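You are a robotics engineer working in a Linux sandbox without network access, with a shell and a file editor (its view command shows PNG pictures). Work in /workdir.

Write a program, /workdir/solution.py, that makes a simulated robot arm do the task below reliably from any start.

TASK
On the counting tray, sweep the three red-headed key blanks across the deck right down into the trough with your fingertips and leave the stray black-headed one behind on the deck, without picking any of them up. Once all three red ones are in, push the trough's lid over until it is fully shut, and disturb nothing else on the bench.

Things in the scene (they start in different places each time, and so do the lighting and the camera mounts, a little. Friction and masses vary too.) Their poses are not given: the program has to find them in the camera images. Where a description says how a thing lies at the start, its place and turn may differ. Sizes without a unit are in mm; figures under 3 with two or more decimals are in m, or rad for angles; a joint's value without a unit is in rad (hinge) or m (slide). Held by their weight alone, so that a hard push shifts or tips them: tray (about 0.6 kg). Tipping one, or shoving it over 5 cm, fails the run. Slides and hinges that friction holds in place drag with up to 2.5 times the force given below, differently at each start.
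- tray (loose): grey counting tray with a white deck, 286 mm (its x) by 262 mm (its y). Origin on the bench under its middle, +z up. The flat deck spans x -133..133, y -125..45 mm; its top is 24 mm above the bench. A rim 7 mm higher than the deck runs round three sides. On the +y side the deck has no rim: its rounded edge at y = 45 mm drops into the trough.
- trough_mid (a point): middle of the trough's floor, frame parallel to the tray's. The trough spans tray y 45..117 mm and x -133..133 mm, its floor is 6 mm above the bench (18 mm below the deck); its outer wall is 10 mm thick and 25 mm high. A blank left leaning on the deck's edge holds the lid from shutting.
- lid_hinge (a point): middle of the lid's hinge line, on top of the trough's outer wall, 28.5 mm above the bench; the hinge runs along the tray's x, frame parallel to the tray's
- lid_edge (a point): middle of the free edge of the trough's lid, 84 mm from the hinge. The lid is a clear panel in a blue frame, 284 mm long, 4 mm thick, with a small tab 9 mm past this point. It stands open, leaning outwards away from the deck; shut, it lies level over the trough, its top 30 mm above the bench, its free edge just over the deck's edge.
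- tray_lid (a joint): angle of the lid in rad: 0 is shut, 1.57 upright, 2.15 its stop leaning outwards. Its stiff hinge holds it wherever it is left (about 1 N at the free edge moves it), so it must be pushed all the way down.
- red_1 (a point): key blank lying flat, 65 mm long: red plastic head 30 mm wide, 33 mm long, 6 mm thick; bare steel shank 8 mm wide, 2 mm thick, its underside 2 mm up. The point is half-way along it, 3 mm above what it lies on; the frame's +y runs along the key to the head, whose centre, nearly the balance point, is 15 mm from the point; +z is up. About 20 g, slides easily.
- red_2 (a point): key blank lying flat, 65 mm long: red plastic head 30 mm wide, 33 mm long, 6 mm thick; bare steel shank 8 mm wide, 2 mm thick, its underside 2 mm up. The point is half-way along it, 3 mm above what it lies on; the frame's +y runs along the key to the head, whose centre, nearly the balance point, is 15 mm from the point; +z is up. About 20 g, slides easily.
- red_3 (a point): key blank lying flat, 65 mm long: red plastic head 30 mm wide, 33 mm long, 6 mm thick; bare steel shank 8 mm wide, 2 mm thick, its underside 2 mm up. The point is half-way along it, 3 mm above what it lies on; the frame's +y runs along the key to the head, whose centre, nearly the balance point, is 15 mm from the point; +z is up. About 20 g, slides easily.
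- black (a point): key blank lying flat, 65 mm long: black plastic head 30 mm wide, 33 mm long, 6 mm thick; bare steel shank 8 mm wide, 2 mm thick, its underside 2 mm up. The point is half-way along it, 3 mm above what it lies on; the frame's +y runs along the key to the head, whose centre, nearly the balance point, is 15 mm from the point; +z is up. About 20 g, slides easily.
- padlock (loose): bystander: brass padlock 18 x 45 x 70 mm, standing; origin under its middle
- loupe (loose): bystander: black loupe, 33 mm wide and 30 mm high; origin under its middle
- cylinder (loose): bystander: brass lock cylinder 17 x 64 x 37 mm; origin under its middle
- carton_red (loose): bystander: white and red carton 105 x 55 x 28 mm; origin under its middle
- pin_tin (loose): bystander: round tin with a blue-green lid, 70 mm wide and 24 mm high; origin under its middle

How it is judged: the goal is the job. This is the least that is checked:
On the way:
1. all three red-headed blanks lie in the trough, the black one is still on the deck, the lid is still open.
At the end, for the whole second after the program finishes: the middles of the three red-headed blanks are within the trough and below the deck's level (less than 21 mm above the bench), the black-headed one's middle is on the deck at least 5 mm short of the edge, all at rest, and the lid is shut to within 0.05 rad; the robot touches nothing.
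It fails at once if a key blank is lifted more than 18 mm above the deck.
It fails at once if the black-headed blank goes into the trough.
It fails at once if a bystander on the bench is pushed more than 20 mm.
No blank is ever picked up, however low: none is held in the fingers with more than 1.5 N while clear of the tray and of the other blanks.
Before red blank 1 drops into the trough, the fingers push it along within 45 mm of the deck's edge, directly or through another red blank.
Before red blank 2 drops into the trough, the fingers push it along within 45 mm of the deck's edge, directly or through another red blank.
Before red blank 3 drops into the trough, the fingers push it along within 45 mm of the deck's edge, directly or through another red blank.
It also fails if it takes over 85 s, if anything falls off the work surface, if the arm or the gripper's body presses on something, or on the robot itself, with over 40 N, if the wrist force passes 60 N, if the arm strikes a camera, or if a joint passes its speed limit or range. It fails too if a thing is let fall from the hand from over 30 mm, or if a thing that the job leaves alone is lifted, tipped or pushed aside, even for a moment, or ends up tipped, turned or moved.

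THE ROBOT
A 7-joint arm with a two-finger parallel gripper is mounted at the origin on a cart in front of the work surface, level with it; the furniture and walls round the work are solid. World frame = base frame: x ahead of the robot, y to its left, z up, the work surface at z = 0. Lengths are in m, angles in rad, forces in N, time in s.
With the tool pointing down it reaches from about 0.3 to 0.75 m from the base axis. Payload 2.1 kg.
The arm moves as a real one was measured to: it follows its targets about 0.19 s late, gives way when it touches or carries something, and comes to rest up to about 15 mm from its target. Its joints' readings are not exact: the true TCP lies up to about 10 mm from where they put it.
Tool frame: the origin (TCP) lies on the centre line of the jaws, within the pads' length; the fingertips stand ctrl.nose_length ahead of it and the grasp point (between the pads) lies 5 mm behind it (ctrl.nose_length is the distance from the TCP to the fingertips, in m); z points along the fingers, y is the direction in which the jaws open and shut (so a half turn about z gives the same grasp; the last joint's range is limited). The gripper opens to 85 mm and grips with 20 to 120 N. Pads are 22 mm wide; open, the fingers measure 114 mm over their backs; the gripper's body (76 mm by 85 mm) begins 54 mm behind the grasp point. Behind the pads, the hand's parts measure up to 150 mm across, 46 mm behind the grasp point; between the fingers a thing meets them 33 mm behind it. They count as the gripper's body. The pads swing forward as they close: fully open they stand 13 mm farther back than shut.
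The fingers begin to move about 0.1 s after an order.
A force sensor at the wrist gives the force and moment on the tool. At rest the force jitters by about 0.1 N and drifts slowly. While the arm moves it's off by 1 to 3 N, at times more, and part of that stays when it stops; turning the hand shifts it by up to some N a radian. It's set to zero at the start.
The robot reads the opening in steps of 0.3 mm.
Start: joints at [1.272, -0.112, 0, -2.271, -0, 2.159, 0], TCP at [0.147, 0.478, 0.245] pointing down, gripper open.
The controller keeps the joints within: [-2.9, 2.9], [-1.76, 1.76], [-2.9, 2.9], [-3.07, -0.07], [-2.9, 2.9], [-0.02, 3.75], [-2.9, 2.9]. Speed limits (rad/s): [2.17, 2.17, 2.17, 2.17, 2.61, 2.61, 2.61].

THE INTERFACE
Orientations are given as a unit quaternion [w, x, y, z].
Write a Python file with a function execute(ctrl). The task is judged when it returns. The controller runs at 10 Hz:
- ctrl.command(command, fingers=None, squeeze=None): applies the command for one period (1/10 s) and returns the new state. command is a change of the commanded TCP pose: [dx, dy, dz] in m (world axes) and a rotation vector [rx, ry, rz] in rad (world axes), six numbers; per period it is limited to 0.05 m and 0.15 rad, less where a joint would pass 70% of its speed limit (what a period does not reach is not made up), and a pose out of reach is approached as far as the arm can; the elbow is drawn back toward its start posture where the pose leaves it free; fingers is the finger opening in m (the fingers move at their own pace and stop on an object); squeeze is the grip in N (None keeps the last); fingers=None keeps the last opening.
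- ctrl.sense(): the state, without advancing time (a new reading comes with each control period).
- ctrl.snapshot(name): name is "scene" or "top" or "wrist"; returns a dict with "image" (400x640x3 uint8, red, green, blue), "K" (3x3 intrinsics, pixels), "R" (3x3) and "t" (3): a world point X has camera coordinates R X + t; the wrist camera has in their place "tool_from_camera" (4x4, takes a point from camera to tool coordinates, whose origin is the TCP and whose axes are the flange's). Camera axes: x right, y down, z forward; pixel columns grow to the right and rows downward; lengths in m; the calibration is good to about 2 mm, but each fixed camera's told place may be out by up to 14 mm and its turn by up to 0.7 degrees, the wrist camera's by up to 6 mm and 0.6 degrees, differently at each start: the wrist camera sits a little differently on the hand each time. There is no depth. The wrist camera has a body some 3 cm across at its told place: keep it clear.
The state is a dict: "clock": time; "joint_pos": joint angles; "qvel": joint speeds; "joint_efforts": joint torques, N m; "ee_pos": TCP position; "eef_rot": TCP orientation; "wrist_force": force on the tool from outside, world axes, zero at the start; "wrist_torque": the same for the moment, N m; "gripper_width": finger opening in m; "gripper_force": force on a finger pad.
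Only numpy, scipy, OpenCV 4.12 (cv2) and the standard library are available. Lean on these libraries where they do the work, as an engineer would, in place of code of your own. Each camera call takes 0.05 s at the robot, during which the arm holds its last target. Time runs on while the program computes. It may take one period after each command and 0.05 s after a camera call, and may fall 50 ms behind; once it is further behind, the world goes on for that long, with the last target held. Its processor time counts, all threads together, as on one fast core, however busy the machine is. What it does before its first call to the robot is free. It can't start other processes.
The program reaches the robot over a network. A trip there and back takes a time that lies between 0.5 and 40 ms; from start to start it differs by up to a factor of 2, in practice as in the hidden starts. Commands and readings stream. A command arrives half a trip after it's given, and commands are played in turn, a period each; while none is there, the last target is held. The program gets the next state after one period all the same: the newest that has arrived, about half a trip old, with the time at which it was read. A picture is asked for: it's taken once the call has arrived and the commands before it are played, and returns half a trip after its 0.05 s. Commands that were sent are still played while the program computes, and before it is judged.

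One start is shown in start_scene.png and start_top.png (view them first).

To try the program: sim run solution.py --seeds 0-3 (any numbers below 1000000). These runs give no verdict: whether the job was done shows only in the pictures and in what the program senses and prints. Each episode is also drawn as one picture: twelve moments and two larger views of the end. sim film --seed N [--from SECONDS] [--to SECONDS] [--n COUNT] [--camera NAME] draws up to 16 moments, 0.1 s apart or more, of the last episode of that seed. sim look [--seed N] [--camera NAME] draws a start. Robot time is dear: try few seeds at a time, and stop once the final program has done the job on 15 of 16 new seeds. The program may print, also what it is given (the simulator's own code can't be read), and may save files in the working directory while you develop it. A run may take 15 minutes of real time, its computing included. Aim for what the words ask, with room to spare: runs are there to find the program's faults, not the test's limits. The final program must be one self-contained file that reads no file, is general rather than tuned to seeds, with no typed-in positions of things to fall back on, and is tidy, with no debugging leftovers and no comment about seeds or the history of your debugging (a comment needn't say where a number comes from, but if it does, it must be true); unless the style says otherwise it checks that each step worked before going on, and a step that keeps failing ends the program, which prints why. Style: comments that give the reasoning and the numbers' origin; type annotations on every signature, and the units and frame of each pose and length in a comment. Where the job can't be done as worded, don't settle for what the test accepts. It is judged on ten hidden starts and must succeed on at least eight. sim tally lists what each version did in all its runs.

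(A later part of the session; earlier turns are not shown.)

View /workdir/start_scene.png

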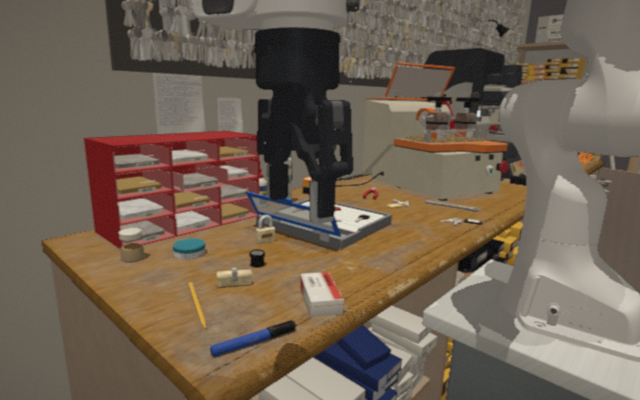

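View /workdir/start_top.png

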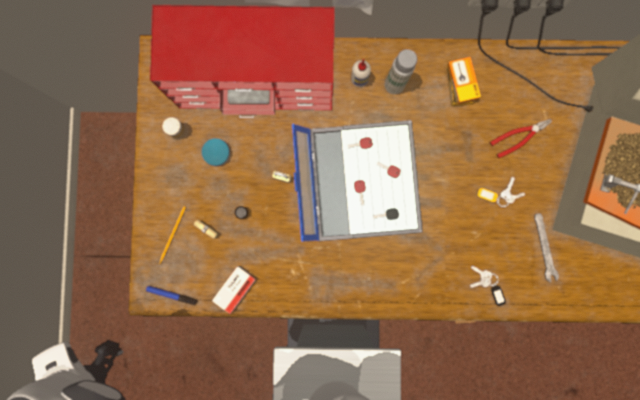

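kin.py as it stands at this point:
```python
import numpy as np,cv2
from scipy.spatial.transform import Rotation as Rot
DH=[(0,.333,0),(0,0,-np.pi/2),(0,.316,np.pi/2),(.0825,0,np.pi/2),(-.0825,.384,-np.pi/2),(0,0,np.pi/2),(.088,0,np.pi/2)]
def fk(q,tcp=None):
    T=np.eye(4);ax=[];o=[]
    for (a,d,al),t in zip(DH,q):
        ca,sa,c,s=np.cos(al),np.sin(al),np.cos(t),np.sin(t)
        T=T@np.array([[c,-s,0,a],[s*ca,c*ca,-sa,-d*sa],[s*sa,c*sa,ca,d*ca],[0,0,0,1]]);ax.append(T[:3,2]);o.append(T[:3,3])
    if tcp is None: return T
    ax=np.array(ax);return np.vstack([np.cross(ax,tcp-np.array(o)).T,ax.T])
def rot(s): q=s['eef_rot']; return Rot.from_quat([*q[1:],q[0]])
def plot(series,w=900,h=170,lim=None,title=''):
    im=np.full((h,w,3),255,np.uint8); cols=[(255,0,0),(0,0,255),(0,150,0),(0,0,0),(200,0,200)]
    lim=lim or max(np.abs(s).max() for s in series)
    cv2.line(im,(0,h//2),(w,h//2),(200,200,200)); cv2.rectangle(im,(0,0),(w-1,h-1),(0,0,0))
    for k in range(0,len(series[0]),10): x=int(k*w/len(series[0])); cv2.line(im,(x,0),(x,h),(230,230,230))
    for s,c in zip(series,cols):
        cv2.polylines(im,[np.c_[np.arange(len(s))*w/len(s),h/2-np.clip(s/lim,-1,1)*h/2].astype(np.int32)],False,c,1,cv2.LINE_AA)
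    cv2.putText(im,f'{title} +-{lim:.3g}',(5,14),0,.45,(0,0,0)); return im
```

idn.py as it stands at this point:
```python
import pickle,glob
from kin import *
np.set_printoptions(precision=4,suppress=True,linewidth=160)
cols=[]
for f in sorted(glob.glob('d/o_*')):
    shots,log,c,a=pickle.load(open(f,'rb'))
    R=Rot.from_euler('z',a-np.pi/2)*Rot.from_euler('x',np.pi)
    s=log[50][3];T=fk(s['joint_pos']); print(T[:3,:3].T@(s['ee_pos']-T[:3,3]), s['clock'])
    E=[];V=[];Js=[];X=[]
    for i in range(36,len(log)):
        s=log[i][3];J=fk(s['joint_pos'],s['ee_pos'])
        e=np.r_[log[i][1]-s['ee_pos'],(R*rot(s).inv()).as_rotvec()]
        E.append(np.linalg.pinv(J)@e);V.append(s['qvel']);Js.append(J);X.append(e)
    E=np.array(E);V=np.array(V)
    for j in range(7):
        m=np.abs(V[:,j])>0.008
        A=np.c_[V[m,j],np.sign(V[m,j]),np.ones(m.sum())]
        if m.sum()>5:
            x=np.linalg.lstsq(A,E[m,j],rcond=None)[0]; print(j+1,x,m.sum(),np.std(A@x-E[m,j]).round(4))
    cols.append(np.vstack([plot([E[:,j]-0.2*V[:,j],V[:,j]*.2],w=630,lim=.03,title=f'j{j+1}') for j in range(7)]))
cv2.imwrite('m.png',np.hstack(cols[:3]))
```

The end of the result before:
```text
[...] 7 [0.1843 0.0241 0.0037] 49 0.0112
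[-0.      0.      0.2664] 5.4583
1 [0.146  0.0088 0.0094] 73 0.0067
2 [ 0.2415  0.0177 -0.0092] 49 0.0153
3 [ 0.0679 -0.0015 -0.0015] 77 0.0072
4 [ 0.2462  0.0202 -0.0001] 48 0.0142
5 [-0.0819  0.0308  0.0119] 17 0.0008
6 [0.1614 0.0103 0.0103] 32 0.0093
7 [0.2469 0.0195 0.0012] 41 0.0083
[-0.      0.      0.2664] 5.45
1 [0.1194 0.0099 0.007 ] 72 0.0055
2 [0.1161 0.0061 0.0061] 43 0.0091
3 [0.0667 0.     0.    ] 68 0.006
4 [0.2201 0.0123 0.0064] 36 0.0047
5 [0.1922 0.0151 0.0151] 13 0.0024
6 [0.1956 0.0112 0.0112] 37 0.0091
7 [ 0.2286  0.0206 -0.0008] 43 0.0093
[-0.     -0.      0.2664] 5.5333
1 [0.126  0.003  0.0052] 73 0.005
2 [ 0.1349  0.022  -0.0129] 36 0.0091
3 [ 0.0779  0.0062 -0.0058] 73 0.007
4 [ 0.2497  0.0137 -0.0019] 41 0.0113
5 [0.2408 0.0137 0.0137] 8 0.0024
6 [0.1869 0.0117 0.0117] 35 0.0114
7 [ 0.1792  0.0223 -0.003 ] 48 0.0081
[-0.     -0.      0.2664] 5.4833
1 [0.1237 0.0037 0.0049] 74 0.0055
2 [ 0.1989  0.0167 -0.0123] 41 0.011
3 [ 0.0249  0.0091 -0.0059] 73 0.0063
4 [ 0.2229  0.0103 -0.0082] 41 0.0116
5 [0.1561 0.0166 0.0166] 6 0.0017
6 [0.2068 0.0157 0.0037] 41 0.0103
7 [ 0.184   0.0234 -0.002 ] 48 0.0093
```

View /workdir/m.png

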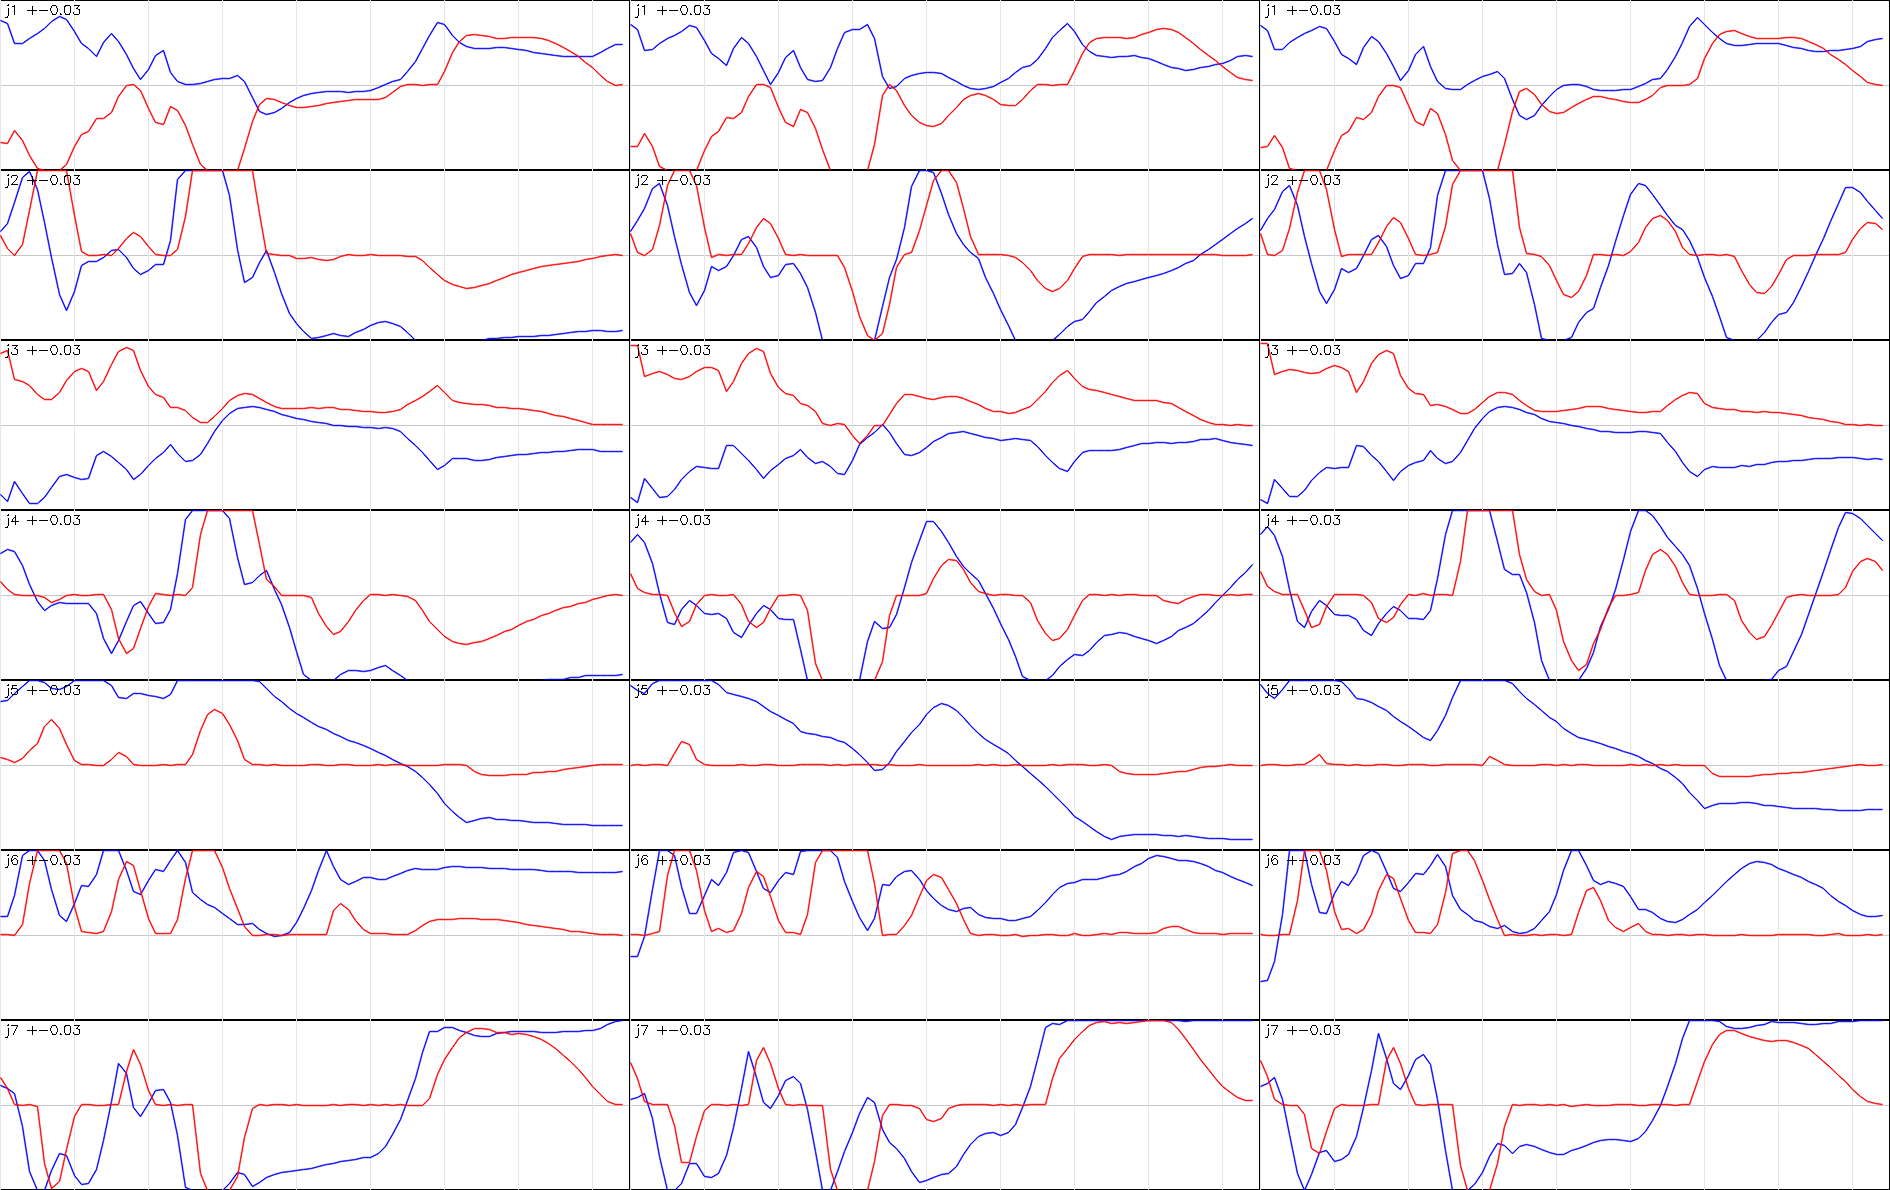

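```bash
cd /workdir; cat > idn.py <<'E'
import pickle,glob
from kin import *
from scipy.optimize import least_squares
np.set_printoptions(precision=3,suppress=True,linewidth=160)
Kq=np.diag([40,30,50,25,35,25,10.]);Kx=np.diag([400,400,400,15,15,15.]);Dq=np.diag([4,6,5,5,3,2,1.]);Dx=np.diag([37,37,37,2,2,2.])
for al in (0,0.5,1.0):
  cols=[];res=[]
  for f in sorted(glob.glob('d/o_*')):
    shots,log,c,a=pickle.load(open(f,'rb'))
    R=Rot.from_euler('z',a-np.pi/2)*Rot.from_euler('x',np.pi)
    E=[];V=[];G=[]
    for i in range(36,len(log)):
        s=log[i][3];J=fk(s['joint_pos'],s['ee_pos'])
        e=np.r_[(1-al)*log[i][1]+al*log[i-1][1]-s['ee_pos'],(R*rot(s).inv()).as_rotvec()]
        E.append((Kq+J.T@Kx@J)@np.linalg.pinv(J)@e-(Dq+J.T@Dx@J)@s['qvel']);V.append(s['qvel'])
    E=np.array(E);V=np.array(V)
    for j in range(7):
        m=np.abs(V[:,j])>0.008
        A=np.c_[V[m,j],np.sign(V[m,j]),np.ones(m.sum())]
        x=np.linalg.lstsq(A,E[m,j],rcond=None)[0]; res.append(np.std(A@x-E[m,j]))
        if al==.5: print(j+1,x,m.sum(),res[-1].round(3))
    cols.append(np.vstack([plot([E[:,j],V[:,j]*10],w=480,lim=2.5,title=f'j{j+1}') for j in range(7)]))
  print(al,np.reshape(res,(-1,7)).mean(0))
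  if al==.5: cv2.imwrite('m.png',np.hstack(cols[:4]))
E
python3 idn.py
```

View /workdir/m.png

```text
0 [0.944 1.268 1.024 1.002 0.166 0.38  0.055]
1 [0.907 0.369 0.518] 74 0.569
2 [ 1.674  0.992 -1.036] 53 0.944
3 [ 1.882 -0.021 -0.021] 76 0.631
4 [2.482 1.204 0.97 ] 52 0.322
5 [0.537 1.086 0.395] 33 0.134
6 [5.366 0.365 0.365] 49 0.421
7 [0.526 0.372 0.017] 42 0.041
1 [2.356 0.251 0.383] 76 0.635
2 [ 5.     0.665 -1.077] 38 0.844
3 [ 4.014  0.096 -0.474] 72 0.562
4 [4.54  1.12  1.039] 41 0.926
5 [-2.826  1.303  0.417] 15 0.047
6 [-2.466  0.665  0.665] 37 0.302
7 [0.344 0.398 0.062] 49 0.029
1 [1.98  0.355 0.357] 73 0.732
2 [ 1.82   0.876 -1.121] 49 1.064
3 [ 4.297 -0.22  -0.22 ] 77 0.841
4 [3.414 1.194 1.071] 48 0.466
5 [-7.532  1.253  0.686] 17 0.024
6 [2.539 0.585 0.585] 32 0.433
7 [0.523 0.374 0.162] 41 0.035
1 [3.628 0.267 0.627] 72 0.575
2 [ 4.516 -0.134 -0.134] 43 0.951
3 [5.22  0.098 0.098] 68 0.524
4 [1.768 1.221 0.844] 36 0.508
5 [-6.651  0.799  0.799] 13 0.184
6 [0.009 0.626 0.626] 37 0.084
7 [0.426 0.379 0.047] 43 0.03
1 [3.884 0.095 0.532] 73 0.596
2 [ 3.812  0.888 -1.117] 36 0.799
3 [ 7.037  0.105 -0.202] 73 0.634
4 [4.842 1.07  0.995] 41 0.833
5 [-2.921  0.787  0.787] 8 0.18
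6 [-1.771  0.626  0.626] 35 0.236
7 [0.32  0.405 0.066] 48 0.031
1 [4.112 0.045 0.456] 74 0.639
2 [ 1.474  0.937 -0.982] 41 0.832
3 [ 2.608  0.404 -0.319] 73 0.636
4 [4.754 1.122 0.947] 41 0.963
5 [1.159 0.702 0.702] 6 0.121
6 [-1.138  1.135  0.025] 41 0.242
7 [0.306 0.403 0.058] 48 0.034
0.5 [0.624 0.906 0.638 0.67  0.115 0.286 0.033]
1.0 [0.336 0.581 0.49  0.388 0.07  0.206 0.018]
```

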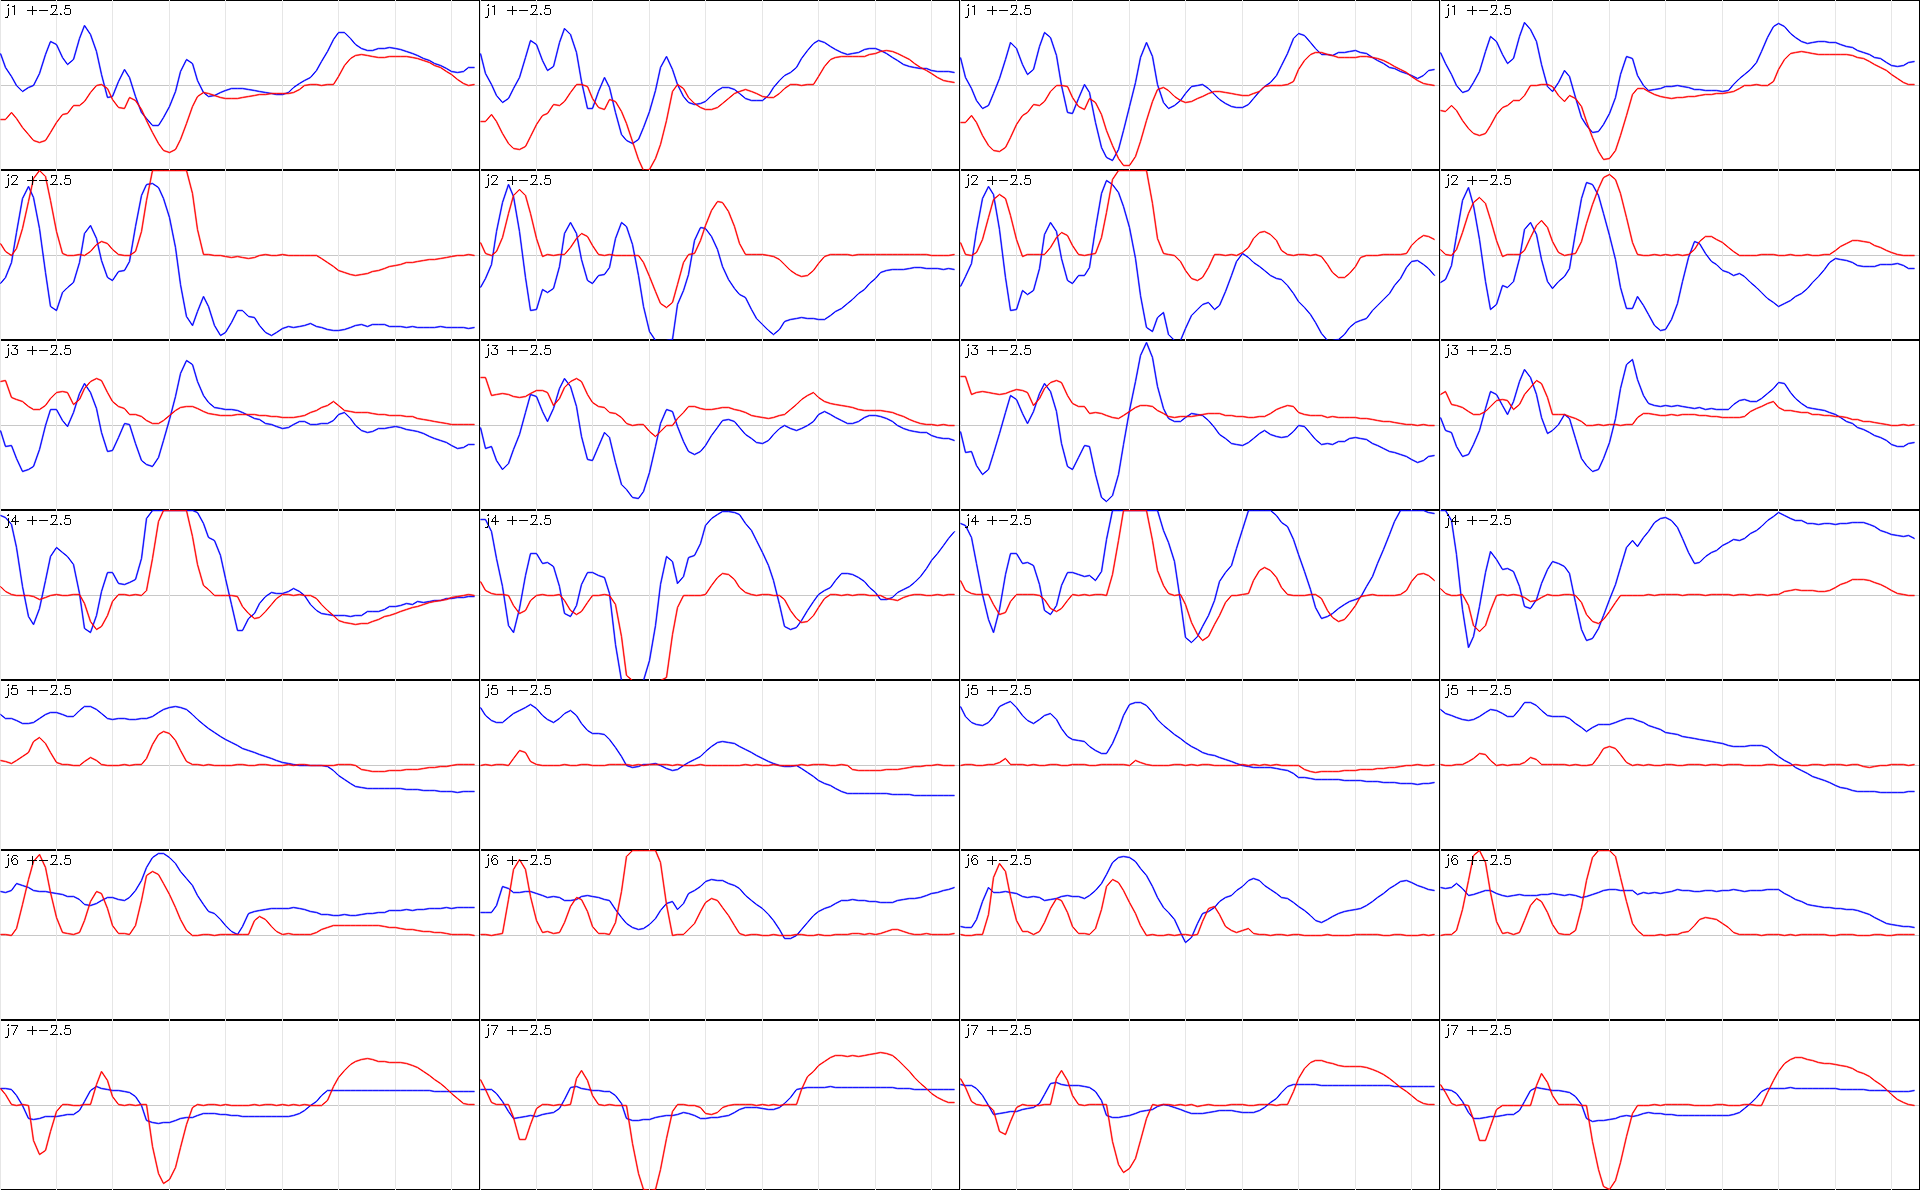

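```bash
cd /workdir; cat > idn.py <<'E'
import pickle,glob
from kin import *
np.set_printoptions(precision=3,suppress=True,linewidth=160)
Kq=np.diag([40,30,50,25,35,25,10.]);Dq=np.diag([4,6,5,5,3,2,1.]);Dx=np.diag([37,37,37,2,2,2.])
runs=[]
for f in sorted(glob.glob('d/o_*')):
    shots,log,c,a=pickle.load(open(f,'rb'))
    R=Rot.from_euler('z',a-np.pi/2)*Rot.from_euler('x',np.pi)
    runs.append(([l[1] for l in log],[R]*len(log),[l[3] for l in log],62))
shots,log,c,a=pickle.load(open('d/p1.pkl','rb'))
runs.append(([l[0] for l in log],[Rot.from_rotvec(l[1]) for l in log],[l[2] for l in log],58))
def fit(al,back,kx,pr=False):
    Kx=np.diag([kx]*3+[15]*3)
    E=[];V=[];A_=[]
    for P,R,S,i0 in runs:
      for i in range(i0,min(len(P)-1,190)):
        s=S[i];J=fk(s['joint_pos'],s['ee_pos']);Jf=fk(s['joint_pos'],s['ee_pos']-back*rot(s).as_matrix()[:,2])
        k=int(al);fr=al-k
        e=np.r_[(1-fr)*P[i-k]+fr*P[i-k-1]-s['ee_pos'],(R[i]*rot(s).inv()).as_rotvec()]
        E.append((Kq+Jf.T@Kx@Jf)@np.linalg.pinv(J)@e-(Dq+Jf.T@Dx@Jf)@s['qvel']);V.append(s['qvel']);A_.append((S[i+1]['qvel']-S[i-1]['qvel'])/.2)
    E=np.array(E);V=np.array(V);A_=np.array(A_);res=[]
    for j in range(7):
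        m=np.abs(V[:,j])>0.008
        A=np.c_[V[m,j],np.sign(V[m,j]),np.ones(m.sum()),A_[m][:,[1,3] if j in(1,3,5) else [0,2]]]
        x=np.linalg.lstsq(A,E[m,j],rcond=None)[0]; res.append(np.std(A@x-E[m,j]))
        if pr: print(j+1,x,(V[m,j]>0).sum(),(V[m,j]<0).sum())
    print(al,back,kx,np.array(res))
for al in (.5,.75,1,1.25):
  for back in (0,.16,.2664): fit(al,back,400)
for kx in (250,550,750): fit(1,.16,kx)
fit(1,.16,400,True)
E
python3 idn.py
```

```text
0.5 0 400 [0.328 0.266 0.427 0.311 0.17  0.426 0.043]
0.5 0.16 400 [0.31  0.149 0.485 0.259 0.156 0.029 0.043]
0.5 0.2664 400 [0.375 0.197 0.636 0.309 0.161 0.309 0.043]
0.75 0 400 [0.278 0.19  0.441 0.275 0.152 0.364 0.043]
0.75 0.16 400 [0.256 0.131 0.352 0.14  0.149 0.027 0.043]
0.75 0.2664 400 [0.332 0.232 0.48  0.177 0.15  0.296 0.043]
1 0 400 [0.244 0.207 0.539 0.318 0.137 0.305 0.043]
1 0.16 400 [0.22  0.199 0.291 0.126 0.143 0.037 0.043]
1 0.2664 400 [0.305 0.3   0.351 0.097 0.144 0.284 0.043]
1.25 0 400 [0.227 0.312 0.69  0.413 0.124 0.243 0.044]
1.25 0.16 400 [0.203 0.306 0.348 0.239 0.136 0.055 0.044]
1.25 0.2664 400 [0.293 0.387 0.285 0.177 0.141 0.269 0.044]
1 0.16 250 [0.184 0.377 0.436 0.326 0.137 0.102 0.043]
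1 0.16 550 [0.291 0.17  0.477 0.217 0.149 0.057 0.043]
1 0.16 750 [0.408 0.397 0.897 0.526 0.159 0.151 0.043]
1 [-1.489  0.643  0.093  0.703  0.512] 156 225
2 [ 0.921  1.124 -1.027  1.534 -0.548] 145 108
3 [-1.994  0.214 -0.348  1.577  0.158] 336 27
4 [-0.993  0.945  0.508 -0.661  0.624] 94 159
5 [ 0.736  0.984  0.307 -0.081  0.469] 35 38
6 [ 0.306  0.646  0.137 -0.121  0.094] 180 12
7 [-0.038  0.391  0.054  0.041 -0.042] 174 76
1 0.16 400 [0.22  0.199 0.291 0.126 0.143 0.037 0.043]
```

```bash
cd /workdir; cat > p_head.py <<'E'
"""Sweep the three red key blanks into the counting tray's trough and shut its lid.

The top camera finds the tray roughly. The wrist camera, after checking its own mount against
the fingertips, finds the tray and the blanks exactly. Each red head is then pushed over the
deck's edge in the fork of the slightly parted fingertips, along the lane that best clears the
black blank; a shank left leaning on the edge is pushed in with the fingers shut. When a picture
shows all three lying in the trough, the shut fingers carry the lid over and press it home.

Units are m, rad, N and s throughout. Frames:
  world  the robot's base frame as its joint readings give it. The readings' error is nearly
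         constant over the tray, so it cancels when the wrist camera does the measuring.
  tray   origin on the bench under the tray's middle, +y towards the trough, +z up.
  tool   origin at the TCP, +z along the fingers, y across the jaws, the camera on the -x side.
A "heading" is a level direction in the tray frame: 0 along +y, positive anticlockwise from above.
"""
from __future__ import annotations

from dataclasses import dataclass, replace
from typing import Any, Callable

import cv2
import numpy as np
from scipy.ndimage import gaussian_filter1d
from scipy.optimize import least_squares
from scipy.spatial.distance import cdist
from scipy.spatial.transform import Rotation

Array = np.ndarray

# Tray, from the task's description (m, tray frame).
DECK_HALF_X, DECK_BACK_Y, EDGE_Y, DECK_Z = 0.133, -0.125, 0.045, 0.024
TROUGH_WALL_Y, TROUGH_Z = 0.117, 0.006
HINGE_Y, HINGE_Z = 0.122, 0.0285  # y: the middle of the 10 mm outer wall
LID_TAB_RADIUS, LID_HALF_THICKNESS, LID_TOP_Z = 0.093, 0.002, 0.030
LID_STOP = 2.15  # rad

# Key blank, from the task's description (m; lengths along it count from the head's centre).
HEAD_HALF_LENGTH, HEAD_HALF_WIDTH, HEAD_THICKNESS = 0.0165, 0.015, 0.006
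TIP_REACH, SHANK_HALF_WIDTH = 0.0485, 0.004
HOLE_OFFSET = 0.0105  # the ring hole lies opposite the shank; read off wrist pictures

# Fingers (m, tool frame).
PAD_HALF_WIDTH = 0.011
PAD_THICKNESS = 0.0075  # read off wrist pictures
OPEN_SETBACK = 0.013  # fully open, the tips stand this much farther back than shut


class StepFailed(Exception):
    """A step did not work and trying again will not help; the message says why."""


def direction(heading: float | Array) -> Array:
    """Unit vector(s) (x, y) in the tray frame for the heading(s) in rad."""
    return np.stack([-np.sin(heading), np.cos(heading)], axis=-1)


def wrap(angle: float | Array) -> float | Array:
    """The same angle(s) within -pi..pi."""
    return (angle + np.pi) % (2 * np.pi) - np.pi


def frame(position: Array, rotation: Rotation) -> Array:
    """4x4 transform that takes points from a frame at this pose (m) into its parent frame."""
    matrix = np.eye(4)
    matrix[:3, :3], matrix[:3, 3] = rotation.as_matrix(), position
    return matrix


def level_frame(pose: Array) -> Array:
    """4x4 transform for a level frame whose pose in its parent is (x, y, z in m, yaw in rad)."""
    return frame(pose[:3], Rotation.from_euler("z", pose[3]))


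def transform(matrix: Array, points: Array) -> Array:
    """Apply a 4x4 transform to points (..., 3) in m."""
    return points @ matrix[:3, :3].T + matrix[:3, 3]


E
cat > p_vis.py <<'E'
# ---------------------------------------------------------------------------------- seeing

@dataclass(frozen=True)
class View:
    """A picture, and the 4x4 transform (m) into its camera from the frame it is read in."""
    image: Array  # log of red, green, blue, so that contrasts do not depend on the light
    intrinsics: Array  # 3x3, pixels
    to_camera: Array

    @staticmethod
    def of(shot: dict[str, Any], to_camera: Array) -> View:
        """Wrap a snapshot. The 8 grey levels added keep the noise of dark pixels small."""
        return View(np.log(shot["image"].astype(np.float32) + 8), shot["K"], to_camera)

    def within(self, child: Array) -> View:
        """The same picture, read in a frame whose 4x4 pose in the present one is `child`."""
        return replace(self, to_camera=self.to_camera @ child)

    def project(self, points: Array) -> Array:
        """Pixels (..., 2) of points (..., 3) in m."""
        rays = transform(self.to_camera, points) @ self.intrinsics.T
        return rays[..., :2] / rays[..., 2:]

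    def at_pixels(self, pixels: Array) -> Array:
        """Log colours (n, ..., 3) at pixels (n, ..., 2)."""
        table = pixels.reshape(len(pixels), -1, 2).astype(np.float32)
        colours = cv2.remap(self.image, table, None, cv2.INTER_LINEAR,
                            borderMode=cv2.BORDER_REPLICATE)
        return colours.reshape(*pixels.shape[:-1], 3)

    def at(self, xy: Array, z: float | Array) -> Array:
        """Log colours at the places xy (n, ..., 2) and height(s) z, in m."""
        heights = np.broadcast_to(z, xy.shape[:-1])[..., None]
        return self.at_pixels(self.project(np.concatenate([xy, heights], axis=-1)))

    def move_to_height(self, xy: Array, z: float, new_z: float) -> Array:
        """Where (x, y) the line of sight through (xy, z) passes the height new_z, in m."""
        eye = np.linalg.inv(self.to_camera)[:3, 3]
        return eye[:2] + (xy - eye[:2]) * (eye[2] - new_z) / (eye[2] - z)


def grid(x_range: tuple[float, float], y_range: tuple[float, float], pitch: float) -> Array:
    """Places (rows along y, columns along x, 2) that cover a rectangle, all in m."""
    axes = (np.arange(low, high + pitch / 2, pitch) for low, high in (x_range, y_range))
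    return np.stack(np.meshgrid(*axes), axis=-1)


def search_tray(view: View, x_range: tuple[float, float], y_range: tuple[float, float],
                yaws: Array) -> Array:
    """Rough tray pose (x, y, z in m, yaw in rad) in the view's frame, which lies on the bench.

    In blue light the deck is bright, the trough and rim middling and the wooden bench dark.
    That pattern is correlated with a plan view of the area within the ranges (m).
    """
    pitch, reach = 0.003, 0.171  # m; the pattern takes in a margin of bench round the tray
    area = grid((x_range[0] - reach, x_range[1] + reach),
                (y_range[0] - reach, y_range[1] + reach), pitch)
    plan = np.ascontiguousarray(view.at(area, DECK_Z)[..., 2])
    square = grid((-reach, reach), (-reach, reach), pitch)
    best_score, best_pose = -1.0, np.zeros(4)
    for yaw in yaws:
        x, y = square @ direction(yaw - np.pi / 2), square @ direction(yaw)
        tray = (np.abs(x) < 0.143) & (np.abs(y + 0.004) < 0.131)
        deck = (np.abs(x) < DECK_HALF_X) & (y > DECK_BACK_Y) & (y < EDGE_Y)
        pattern = tray.astype(np.float32) + deck
        _, score, _, (column, row) = cv2.minMaxLoc(
            cv2.matchTemplate(plan, pattern, cv2.TM_CCOEFF_NORMED))
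        if score > best_score:
            best_score, best_pose = score, np.array([*(area[row, column] + reach), 0.0, yaw])
    if best_score < 0.5:
        raise StepFailed(f"no tray in the picture (best match {best_score:.2f})")
    return best_pose


def fit_edges(view: View, edges: Array, place: Callable[[Array], Array], guess: Array,
              searches: tuple[int, ...], what: str) -> Array:
    """Refine the parameters that put straight model edges onto the edges in the picture.

    edges (n, 2, 3) holds end points in m, ordered so that in the picture the brighter side is on
    the right going from first to second. place(parameters) is the model's 4x4 pose in the view's
    frame. Each round looks for the edges within the next number of pixels in `searches`.
    """
    share = np.linspace(0.0, 1.0, 30)[None, :, None]
    points = edges[:, :1] + share * (edges[:, 1:] - edges[:, :1])
    parameters = guess
    for search in searches:
        pixels = view.within(place(parameters)).project(points)
        along = pixels[:, -1:] - pixels[:, :1]
        normal = along[..., ::-1] * [-1, 1] / np.linalg.norm(along, axis=-1, keepdims=True)
        offsets = np.arange(-search, search + 0.1, 0.25)
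        profiles = view.at_pixels(pixels[:, :, None] + offsets[:, None] * normal[:, :, None])
        rise = gaussian_filter1d(profiles.mean(axis=-1), 3, order=1, axis=-1, mode="nearest")
        found = pixels + offsets[rise.argmax(axis=-1)][..., None] * normal

        def misses(trial: Array) -> Array:
            """Pixels by which each model point misses its edge."""
            return ((view.within(place(trial)).project(points) - found) * normal).sum(-1).ravel()

        # The Cauchy loss ignores points that were caught by a shadow or are hidden.
        fit = least_squares(misses, parameters, loss="cauchy", f_scale=search / 6, x_scale=1e-3)
        parameters = fit.x
    agreeing = np.mean(np.abs(fit.fun) < 1.5)
    if agreeing < 0.55:
        raise StepFailed(f"the outline of {what} does not fit the picture ({agreeing:.0%} agrees)")
    return parameters


def fit_tray(view: View, guess: Array) -> Array:
    """Exact tray pose (x, y, z in m, yaw in rad; world frame) from the white deck's outline."""
    corners = np.array([[-DECK_HALF_X, EDGE_Y, DECK_Z], [DECK_HALF_X, EDGE_Y, DECK_Z],
                        [DECK_HALF_X, DECK_BACK_Y, DECK_Z], [-DECK_HALF_X, DECK_BACK_Y, DECK_Z]])
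    edges = np.stack([corners, np.roll(corners, -1, axis=0)], axis=1)
    return fit_edges(view, edges, level_frame, guess, (16, 8, 4), "the deck")


def fit_camera_mount(shot: dict[str, Any], opening: float, tip_z: float) -> Array:
    """The wrist camera's 4x4 pose in the tool frame, corrected by where it sees the open pads.

    The told place may be 6 mm out, more than the fork tolerates. The pads' black inner faces
    are `opening` apart and end at tool z = tip_z (both in m), which fixes the camera's place.
    """
    y, x, root_z = opening / 2, PAD_HALF_WIDTH, tip_z - 0.025
    corner = 0.002  # m left out at the pads' rounded corners
    face = np.array([[[-x, y, tip_z - corner], [-x, y, root_z]],
                     [[x - corner, y, tip_z], [corner - x, y, tip_z]],
                     [[x, y, root_z], [x, y, tip_z - corner]]])
    edges = np.concatenate([face, face[:, ::-1] * [1, -1, 1]])
    view = View.of(shot, np.linalg.inv(shot["tool_from_camera"]))

    def shifted(shift: Array) -> Array:
        """4x4 transform for a shift in m."""
        return frame(shift, Rotation.identity())

    # A search over the possible shifts comes first, or the fit may settle on other edges.
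    steps = np.arange(-0.009, 0.0091, 0.001)
    shifts = np.stack(np.meshgrid(steps, steps, steps), axis=-1).reshape(-1, 1, 1, 3)
    points = edges[:, :1] + np.linspace(0, 1, 6)[:, None] * (edges[:, 1:] - edges[:, :1])
    along = np.diff(view.project(edges), axis=1)
    normal = along[..., ::-1] * [-1, 1] / np.linalg.norm(along, axis=-1, keepdims=True)
    pixels = view.project(points + shifts)
    contrast = (view.at_pixels(pixels + 2 * normal) - view.at_pixels(pixels - 2 * normal)).mean(-1)
    guess = shifts[np.minimum(contrast, 0.6).sum(axis=(1, 2)).argmax()].ravel()
    shift = fit_edges(view, edges, shifted, guess, (4, 3), "the finger pads")
    return shifted(-shift) @ shot["tool_from_camera"]


@dataclass(frozen=True)
class Blank:
    """A key blank as seen from above, in the tray frame."""
    head: Array  # (x, y) of the head's centre, m
    heading: float  # from the head to the shank's tip, rad

    @property
    def tip(self) -> Array:
        """(x, y) of the shank's tip, m."""
        return self.head + TIP_REACH * np.cos(slope(self.head, self.heading)) * direction(self.heading)

    @property
    def on_deck(self) -> bool:
        """Whether the head is still on the deck or its edge: once down, it clears the edge."""
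        return self.head[1] < EDGE_Y + HEAD_HALF_WIDTH - 0.004

    @property
    def lies_in_trough(self) -> bool:
        """Whether head and shank are both past the deck's edge."""
        return not self.on_deck and self.tip[1] > EDGE_Y


def slope(head: Array, heading: float | Array) -> Array:
    """Angle (rad) at which a blank with its head at (x, y) in m rises to lean on the deck's edge.

    It is 0 for a blank on the deck, and for one whose shank does not reach the edge.
    """
    back = np.maximum(-np.cos(heading), 1e-6)
    run = (head[1] - EDGE_Y) / back  # along the shank to the edge, m
    rise = DECK_Z - TROUGH_Z - 0.002  # the shank's underside is 2 mm above the head's
    return np.where((run > 0) & (run < TIP_REACH), np.arctan2(rise, run + HEAD_HALF_LENGTH), 0.0)


def read_blank(view: View, head: Array, has_hole: bool) -> Blank:
    """The blank whose head shows at (x, y) in m in a plan view at the height of the deck's heads.

    The shank can be as bright as the deck, so each heading is scored both on a bar that differs
    in colour from either side of it and, for a red head, on the dark ring hole opposite.
    """
    floor = TROUGH_Z if head[1] > EDGE_Y + 0.005 else DECK_Z
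    head = view.move_to_height(head, DECK_Z + HEAD_THICKNESS / 2, floor + HEAD_THICKNESS / 2)
    headings = np.radians(np.arange(-180, 180, 2))
    tilt = slope(head, headings)[:, None, None]

    def colours(along: Array, across: Array, height: float) -> Array:
        """Log colours (heading, ..., 3) at places on the blank, in m from its head's underside."""
        xy = (head + (along * np.cos(tilt))[..., None] * direction(headings)[:, None, None]
              + across[..., None] * direction(headings + np.pi / 2)[:, None, None])
        return view.at(xy, floor + height + (along + HEAD_HALF_LENGTH) * np.sin(tilt))

    along = np.linspace(HEAD_HALF_LENGTH + 0.004, TIP_REACH - 0.002, 14)[:, None]
    left, bar, right = (np.median(colours(along, middle + np.linspace(-half, half, 5)[None], 0.004), axis=2)
                        for middle, half in ((0.007, 0.0015), (0.0, 0.0025), (-0.007, 0.0015)))
    differences = np.stack([bar - left, bar - right])
    brightness = differences.mean(axis=-1, keepdims=True)
    # Shadows change brightness far more than hue, so hue counts more and brightness is capped.
    contrast = (np.minimum(np.abs(brightness[..., 0]), 0.1)
                + np.minimum(3 * np.linalg.norm(differences - brightness, axis=-1), 0.15))
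    score = np.percentile(contrast.min(axis=0), 35, axis=1)
    if has_hole:
        turn = np.linspace(0, 2 * np.pi, 12, endpoint=False)[None]
        ring, around = (colours(radius * np.cos(turn) - HOLE_OFFSET, radius * np.sin(turn),
                                HEAD_THICKNESS)[:, 0, :, 0] for radius in (0.0024, 0.0046))
        score = score + HOLE_W * np.clip(np.median(around - ring, axis=1), 0.0, 0.2)
    score = gaussian_filter1d(score, 1.5, mode="wrap")
    DBG.append(score)
    return Blank(head, float(headings[score.argmax()]))
HOLE_W=1.0
DBG=[]

PLAN_PITCH = 0.001  # m per pixel in the plan view of the tray
PLAN = grid((-DECK_HALF_X, DECK_HALF_X), (DECK_BACK_Y, TROUGH_WALL_Y), PLAN_PITCH)


def disc(radius: float) -> Array:
    """Averaging kernel for the plan view; radius in m."""
    size = 2 * round(radius / PLAN_PITCH) + 1
    kernel = cv2.getStructuringElement(cv2.MORPH_ELLIPSE, (size, size)).astype(np.float32)
    return kernel / kernel.sum()


def centre_on(mask: Array, place: Array) -> Array:
    """Centre (x, y) in m of the head-sized patch of a plan-view mask near `place`."""
    places = PLAN[mask]
    for _ in range(4):
        place = places[np.linalg.norm(places - place, axis=1) < 0.0195].mean(axis=0)
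    return place


def find_reds(view: View) -> list[Blank]:
    """The red blanks in a view read in the tray frame."""
    plan = view.at(PLAN, DECK_Z + HEAD_THICKNESS / 2)
    # Red is 1.8 or more times green on a head, and under 1.3 times on the tray in any light.
    red = (plan[..., 0] - plan[..., 1] > np.log(1.5)).astype(np.uint8)
    red = cv2.morphologyEx(red, cv2.MORPH_CLOSE, np.ones((7, 7), np.uint8)) > 0  # fills the hole
    blanks = []
    for _ in range(3):
        cover = cv2.filter2D(red.astype(np.float32), -1, disc(HEAD_HALF_WIDTH))
        _, share, _, (column, row) = cv2.minMaxLoc(cover)
        if share < 0.3:  # a head may be partly hidden under another
            break
        head = centre_on(red, PLAN[row, column])
        red &= np.linalg.norm(PLAN - head, axis=-1) > 0.018
        blanks.append(read_blank(view, head, has_hole=True))
    return blanks


def find_black(view: View) -> Blank:
    """The black blank in a view, read in the tray frame, that shows the whole deck."""
    plan = view.at(PLAN, DECK_Z + HEAD_THICKNESS / 2).max(axis=-1)
    inner = cv2.filter2D(plan, -1, disc(0.012))
    # A closing wider than the head paints it out, but leaves the larger fingers and shadows.
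    darkness = cv2.morphologyEx(plan, cv2.MORPH_CLOSE, (disc(0.021) > 0).astype(np.uint8))
    darkness = np.minimum(cv2.filter2D(darkness, -1, disc(0.012)) - inner, 0.6) - inner
    x, y = PLAN[..., 0], PLAN[..., 1]
    room = ((np.abs(x) < DECK_HALF_X - HEAD_HALF_WIDTH) & (y > DECK_BACK_Y + HEAD_HALF_WIDTH)
            & (y < EDGE_Y - 0.005))
    _, _, _, (column, row) = cv2.minMaxLoc(darkness, room.astype(np.uint8))
    if np.median(plan[room]) - inner[row, column] < 0.6:
        raise StepFailed("the black blank is not to be seen on the deck")
    head = centre_on((plan < inner[row, column] + 0.3) & (y < EDGE_Y), PLAN[row, column])
    return read_blank(view, head, has_hole=False)


E
cat > tv.py <<'E'
import pickle,glob,time,sys
exec(open('p_head.py').read()+open('p_vis.py').read())
from kin import rot,plot
np.set_printoptions(precision=4,suppress=True,linewidth=160)
def draw(v,bl):
    g=grid((-.15,.15),(-.14,.13),.0006); im=(np.exp(v.at(g,.027))-8).clip(0,255).astype(np.uint8)[...,::-1].copy()
    px=lambda p:tuple(((p-g[0,0])/.0006).round().astype(int))
    cv2.rectangle(im,px(np.array([-.133,-.125])),px(np.array([.133,.045])),(0,255,0))
    for b in bl: cv2.circle(im,px(b.head),3,(255,255,0)); cv2.line(im,px(b.head),px(b.tip),(255,0,0))
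    return im[::-1]
if __name__=='__main__':
  out=[]
  for f in ['d/p1.pkl']+sorted(glob.glob('d/o_*')):
    shots,log,c,a=pickle.load(open(f,'rb'))
    t0=time.process_time()
    top=shots[0]; p=search_tray(View.of(top,frame(top['t'],Rotation.from_matrix(top['R']))),(.35,.75),(-.3,.3),np.arange(-.8,.81,.04)); t1=time.process_time()
    w=shots[2 if 'p1' in f else 4]
    M=fit_camera_mount(w,w['s']['gripper_width'],0.001); t2=time.process_time()
    print(f,p,c,a,'mount',(M-w['tool_from_camera'])[:3,3]*1e3)
    for w2 in shots[1:6]:
        if w2['name']=='wrist' and w2['s']['gripper_width']>.08:
            try: print('   ',(fit_camera_mount(w2,w2['s']['gripper_width'],0.001)-M)[:3,3].round(4)*1e3,end='')
            except StepFailed as e: print(e,end='')
    t2b=time.process_time()
    v=View.of(w,np.linalg.inv(frame(w['s']['ee_pos'],rot(w['s']))@M))
    p2=search_tray(v,(p[0]-.045,p[0]+.045),(p[1]-.045,p[1]+.045),p[3]+np.arange(-.06,.061,.02))
    p3=fit_tray(v,p2); t3=time.process_time()
    v=v.within(level_frame(p3)); DBG.clear(); bl=find_reds(v)+[find_black(v)]; t4=time.process_time()
    print('\n  ',p2,p3,np.array([t1-t0,t2-t1,t3-t2b,t4-t3]))
    im=draw(v,bl); out.append(np.vstack([im,plot(DBG,w=im.shape[1],lim=.4)]))
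    for w in shots[5:7]:
        if 'p1' in f: break
        v=View.of(w,np.linalg.inv(frame(w['s']['ee_pos'],rot(w['s']))@M)); print('      ',(fit_tray(v,p3)-p3)*1e3)
  out.append(out[0]*0); cv2.imwrite('m.png',np.vstack([np.hstack(out[:4]),np.hstack(out[4:8])]))
E
python3 tv.py
```

View /workdir/m.png

```text
d/p1.pkl [ 0.485 -0.078  0.     0.28 ] [ 0.4838 -0.0782] 0.26916747236328753 mount [-1.5856 -3.6668  2.7296]
    [ 1.2 -0.  -0.1]    [0. 0. 0.]
   [ 0.503 -0.108  0.     0.26 ] [ 0.5013 -0.1066  0.0009  0.2698] [0.196  0.3324 0.1289 0.3887]
d/o_16029.pkl [ 0.494 -0.099  0.     0.   ] [ 0.4947 -0.1006] 0.01960533057899827 mount [0.8571 0.7431 3.7406]
    [0.2 0.  0.1]    [ 0.  0. -0.]    [ 0.1 -0.1  0.1]    [0. 0. 0.]    [ 0.  -0.  -0.1]
   [ 0.506 -0.096  0.     0.   ] [ 0.5046 -0.0978 -0.0004  0.0147] [0.1956 0.1365 0.1198 0.3968]
       [-1.1843  0.2587 -0.2693  3.4822]
       [-0.7459  1.0056 -0.0434  1.6604]
d/o_1766.pkl [ 0.548 -0.132  0.    -0.24 ] [ 0.5471 -0.1338] -0.24497859603810035 mount [-0.9588  1.0075  6.868 ]
    [ 0.9  0.1 -0.1]    [ 0.9  0.  -0. ]    [ 0.1 -0.1  0.1]    [0. 0. 0.]    [ 0. -0.  0.]
   [ 0.557 -0.138  0.    -0.24 ] [ 0.557  -0.1353  0.0014 -0.2365] [0.2071 0.1401 0.1237 0.4287]
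       [-1.3692  0.4478 -1.2596  4.3007]
       [-1.0852  0.828  -0.8859  1.1703]
d/o_35158.pkl [ 0.563 -0.138  0.    -0.28 ] [ 0.5622 -0.1383] -0.2795221922214086 mount [-3.5113  2.1886  0.267 ]
    [-0.7 -0.1  0. ]    [ 0.  0. -0.]    [ 0.1 -0.1  0. ]    [0. 0. 0.]    [-0. -0. -0.]
   [ 0.587 -0.153  0.    -0.28 ] [ 0.5878 -0.1507  0.002  -0.2859] [0.1733 0.1306 0.1495 0.4144]
       [-1.7169  0.3258 -1.0206  4.3132]
       [-1.5673  0.3228 -0.9351  1.2771]
d/o_53079.pkl [ 0.539  0.039  0.    -0.12 ] [0.5385 0.0396] -0.10711526852018594 mount [ 1.6387 -0.328   4.5267]
    [-0.1  0.1 -0.4]    [ 0.  -0.  -0.1]    [ 0. -0. -0.]    [0. 0. 0.]    [-0.8 -0.1  0.1]
   [ 0.539  0.009  0.    -0.18 ] [ 0.5466  0.0061  0.0014 -0.1181] [0.1661 0.0889 0.0781 0.2476]
       [-0.7568 -0.0216 -0.8498  3.1813]
       [-0.6494  0.5619 -0.9387  1.1561]
d/o_59412.pkl [ 0.521 -0.054  0.    -0.08 ] [ 0.5204 -0.0539] -0.07982998472983382 mount [ 4.576  -0.5631  5.9761]
    [-0.   0.  -0.3]    [-0.   0.  -0.2]    [ 0.  -0.1 -0.1]    [0. 0. 0.]    [-0.   0.  -0.1]
   [ 0.548 -0.069  0.    -0.02 ] [ 0.5448 -0.0736  0.0015 -0.0876] [0.1149 0.0741 0.0908 0.4107]
       [-1.1702 -0.1292 -0.9471  3.0084]
       [-1.0806  0.6912 -0.8791  0.7866]
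d/o_7346.pkl [ 0.521 -0.096  0.    -0.08 ] [ 0.5198 -0.0969] -0.07130746976741698 mount [-0.6467 -3.434   2.3148]
    [-1.1  0.1 -0.3]    [-0.1  0.  -0.2]    [ 0.  -0.1 -0. ]    [0. 0. 0.]    [-0.  0. -0.]
   [ 0.539 -0.105  0.    -0.08 ] [ 0.5389 -0.1053  0.0002 -0.0773] [0.1019 0.0716 0.0722 0.2443]
       [-1.042   0.0875 -0.5822  1.7624]
       [-0.5837  0.2266 -0.4745  0.288 ]
```

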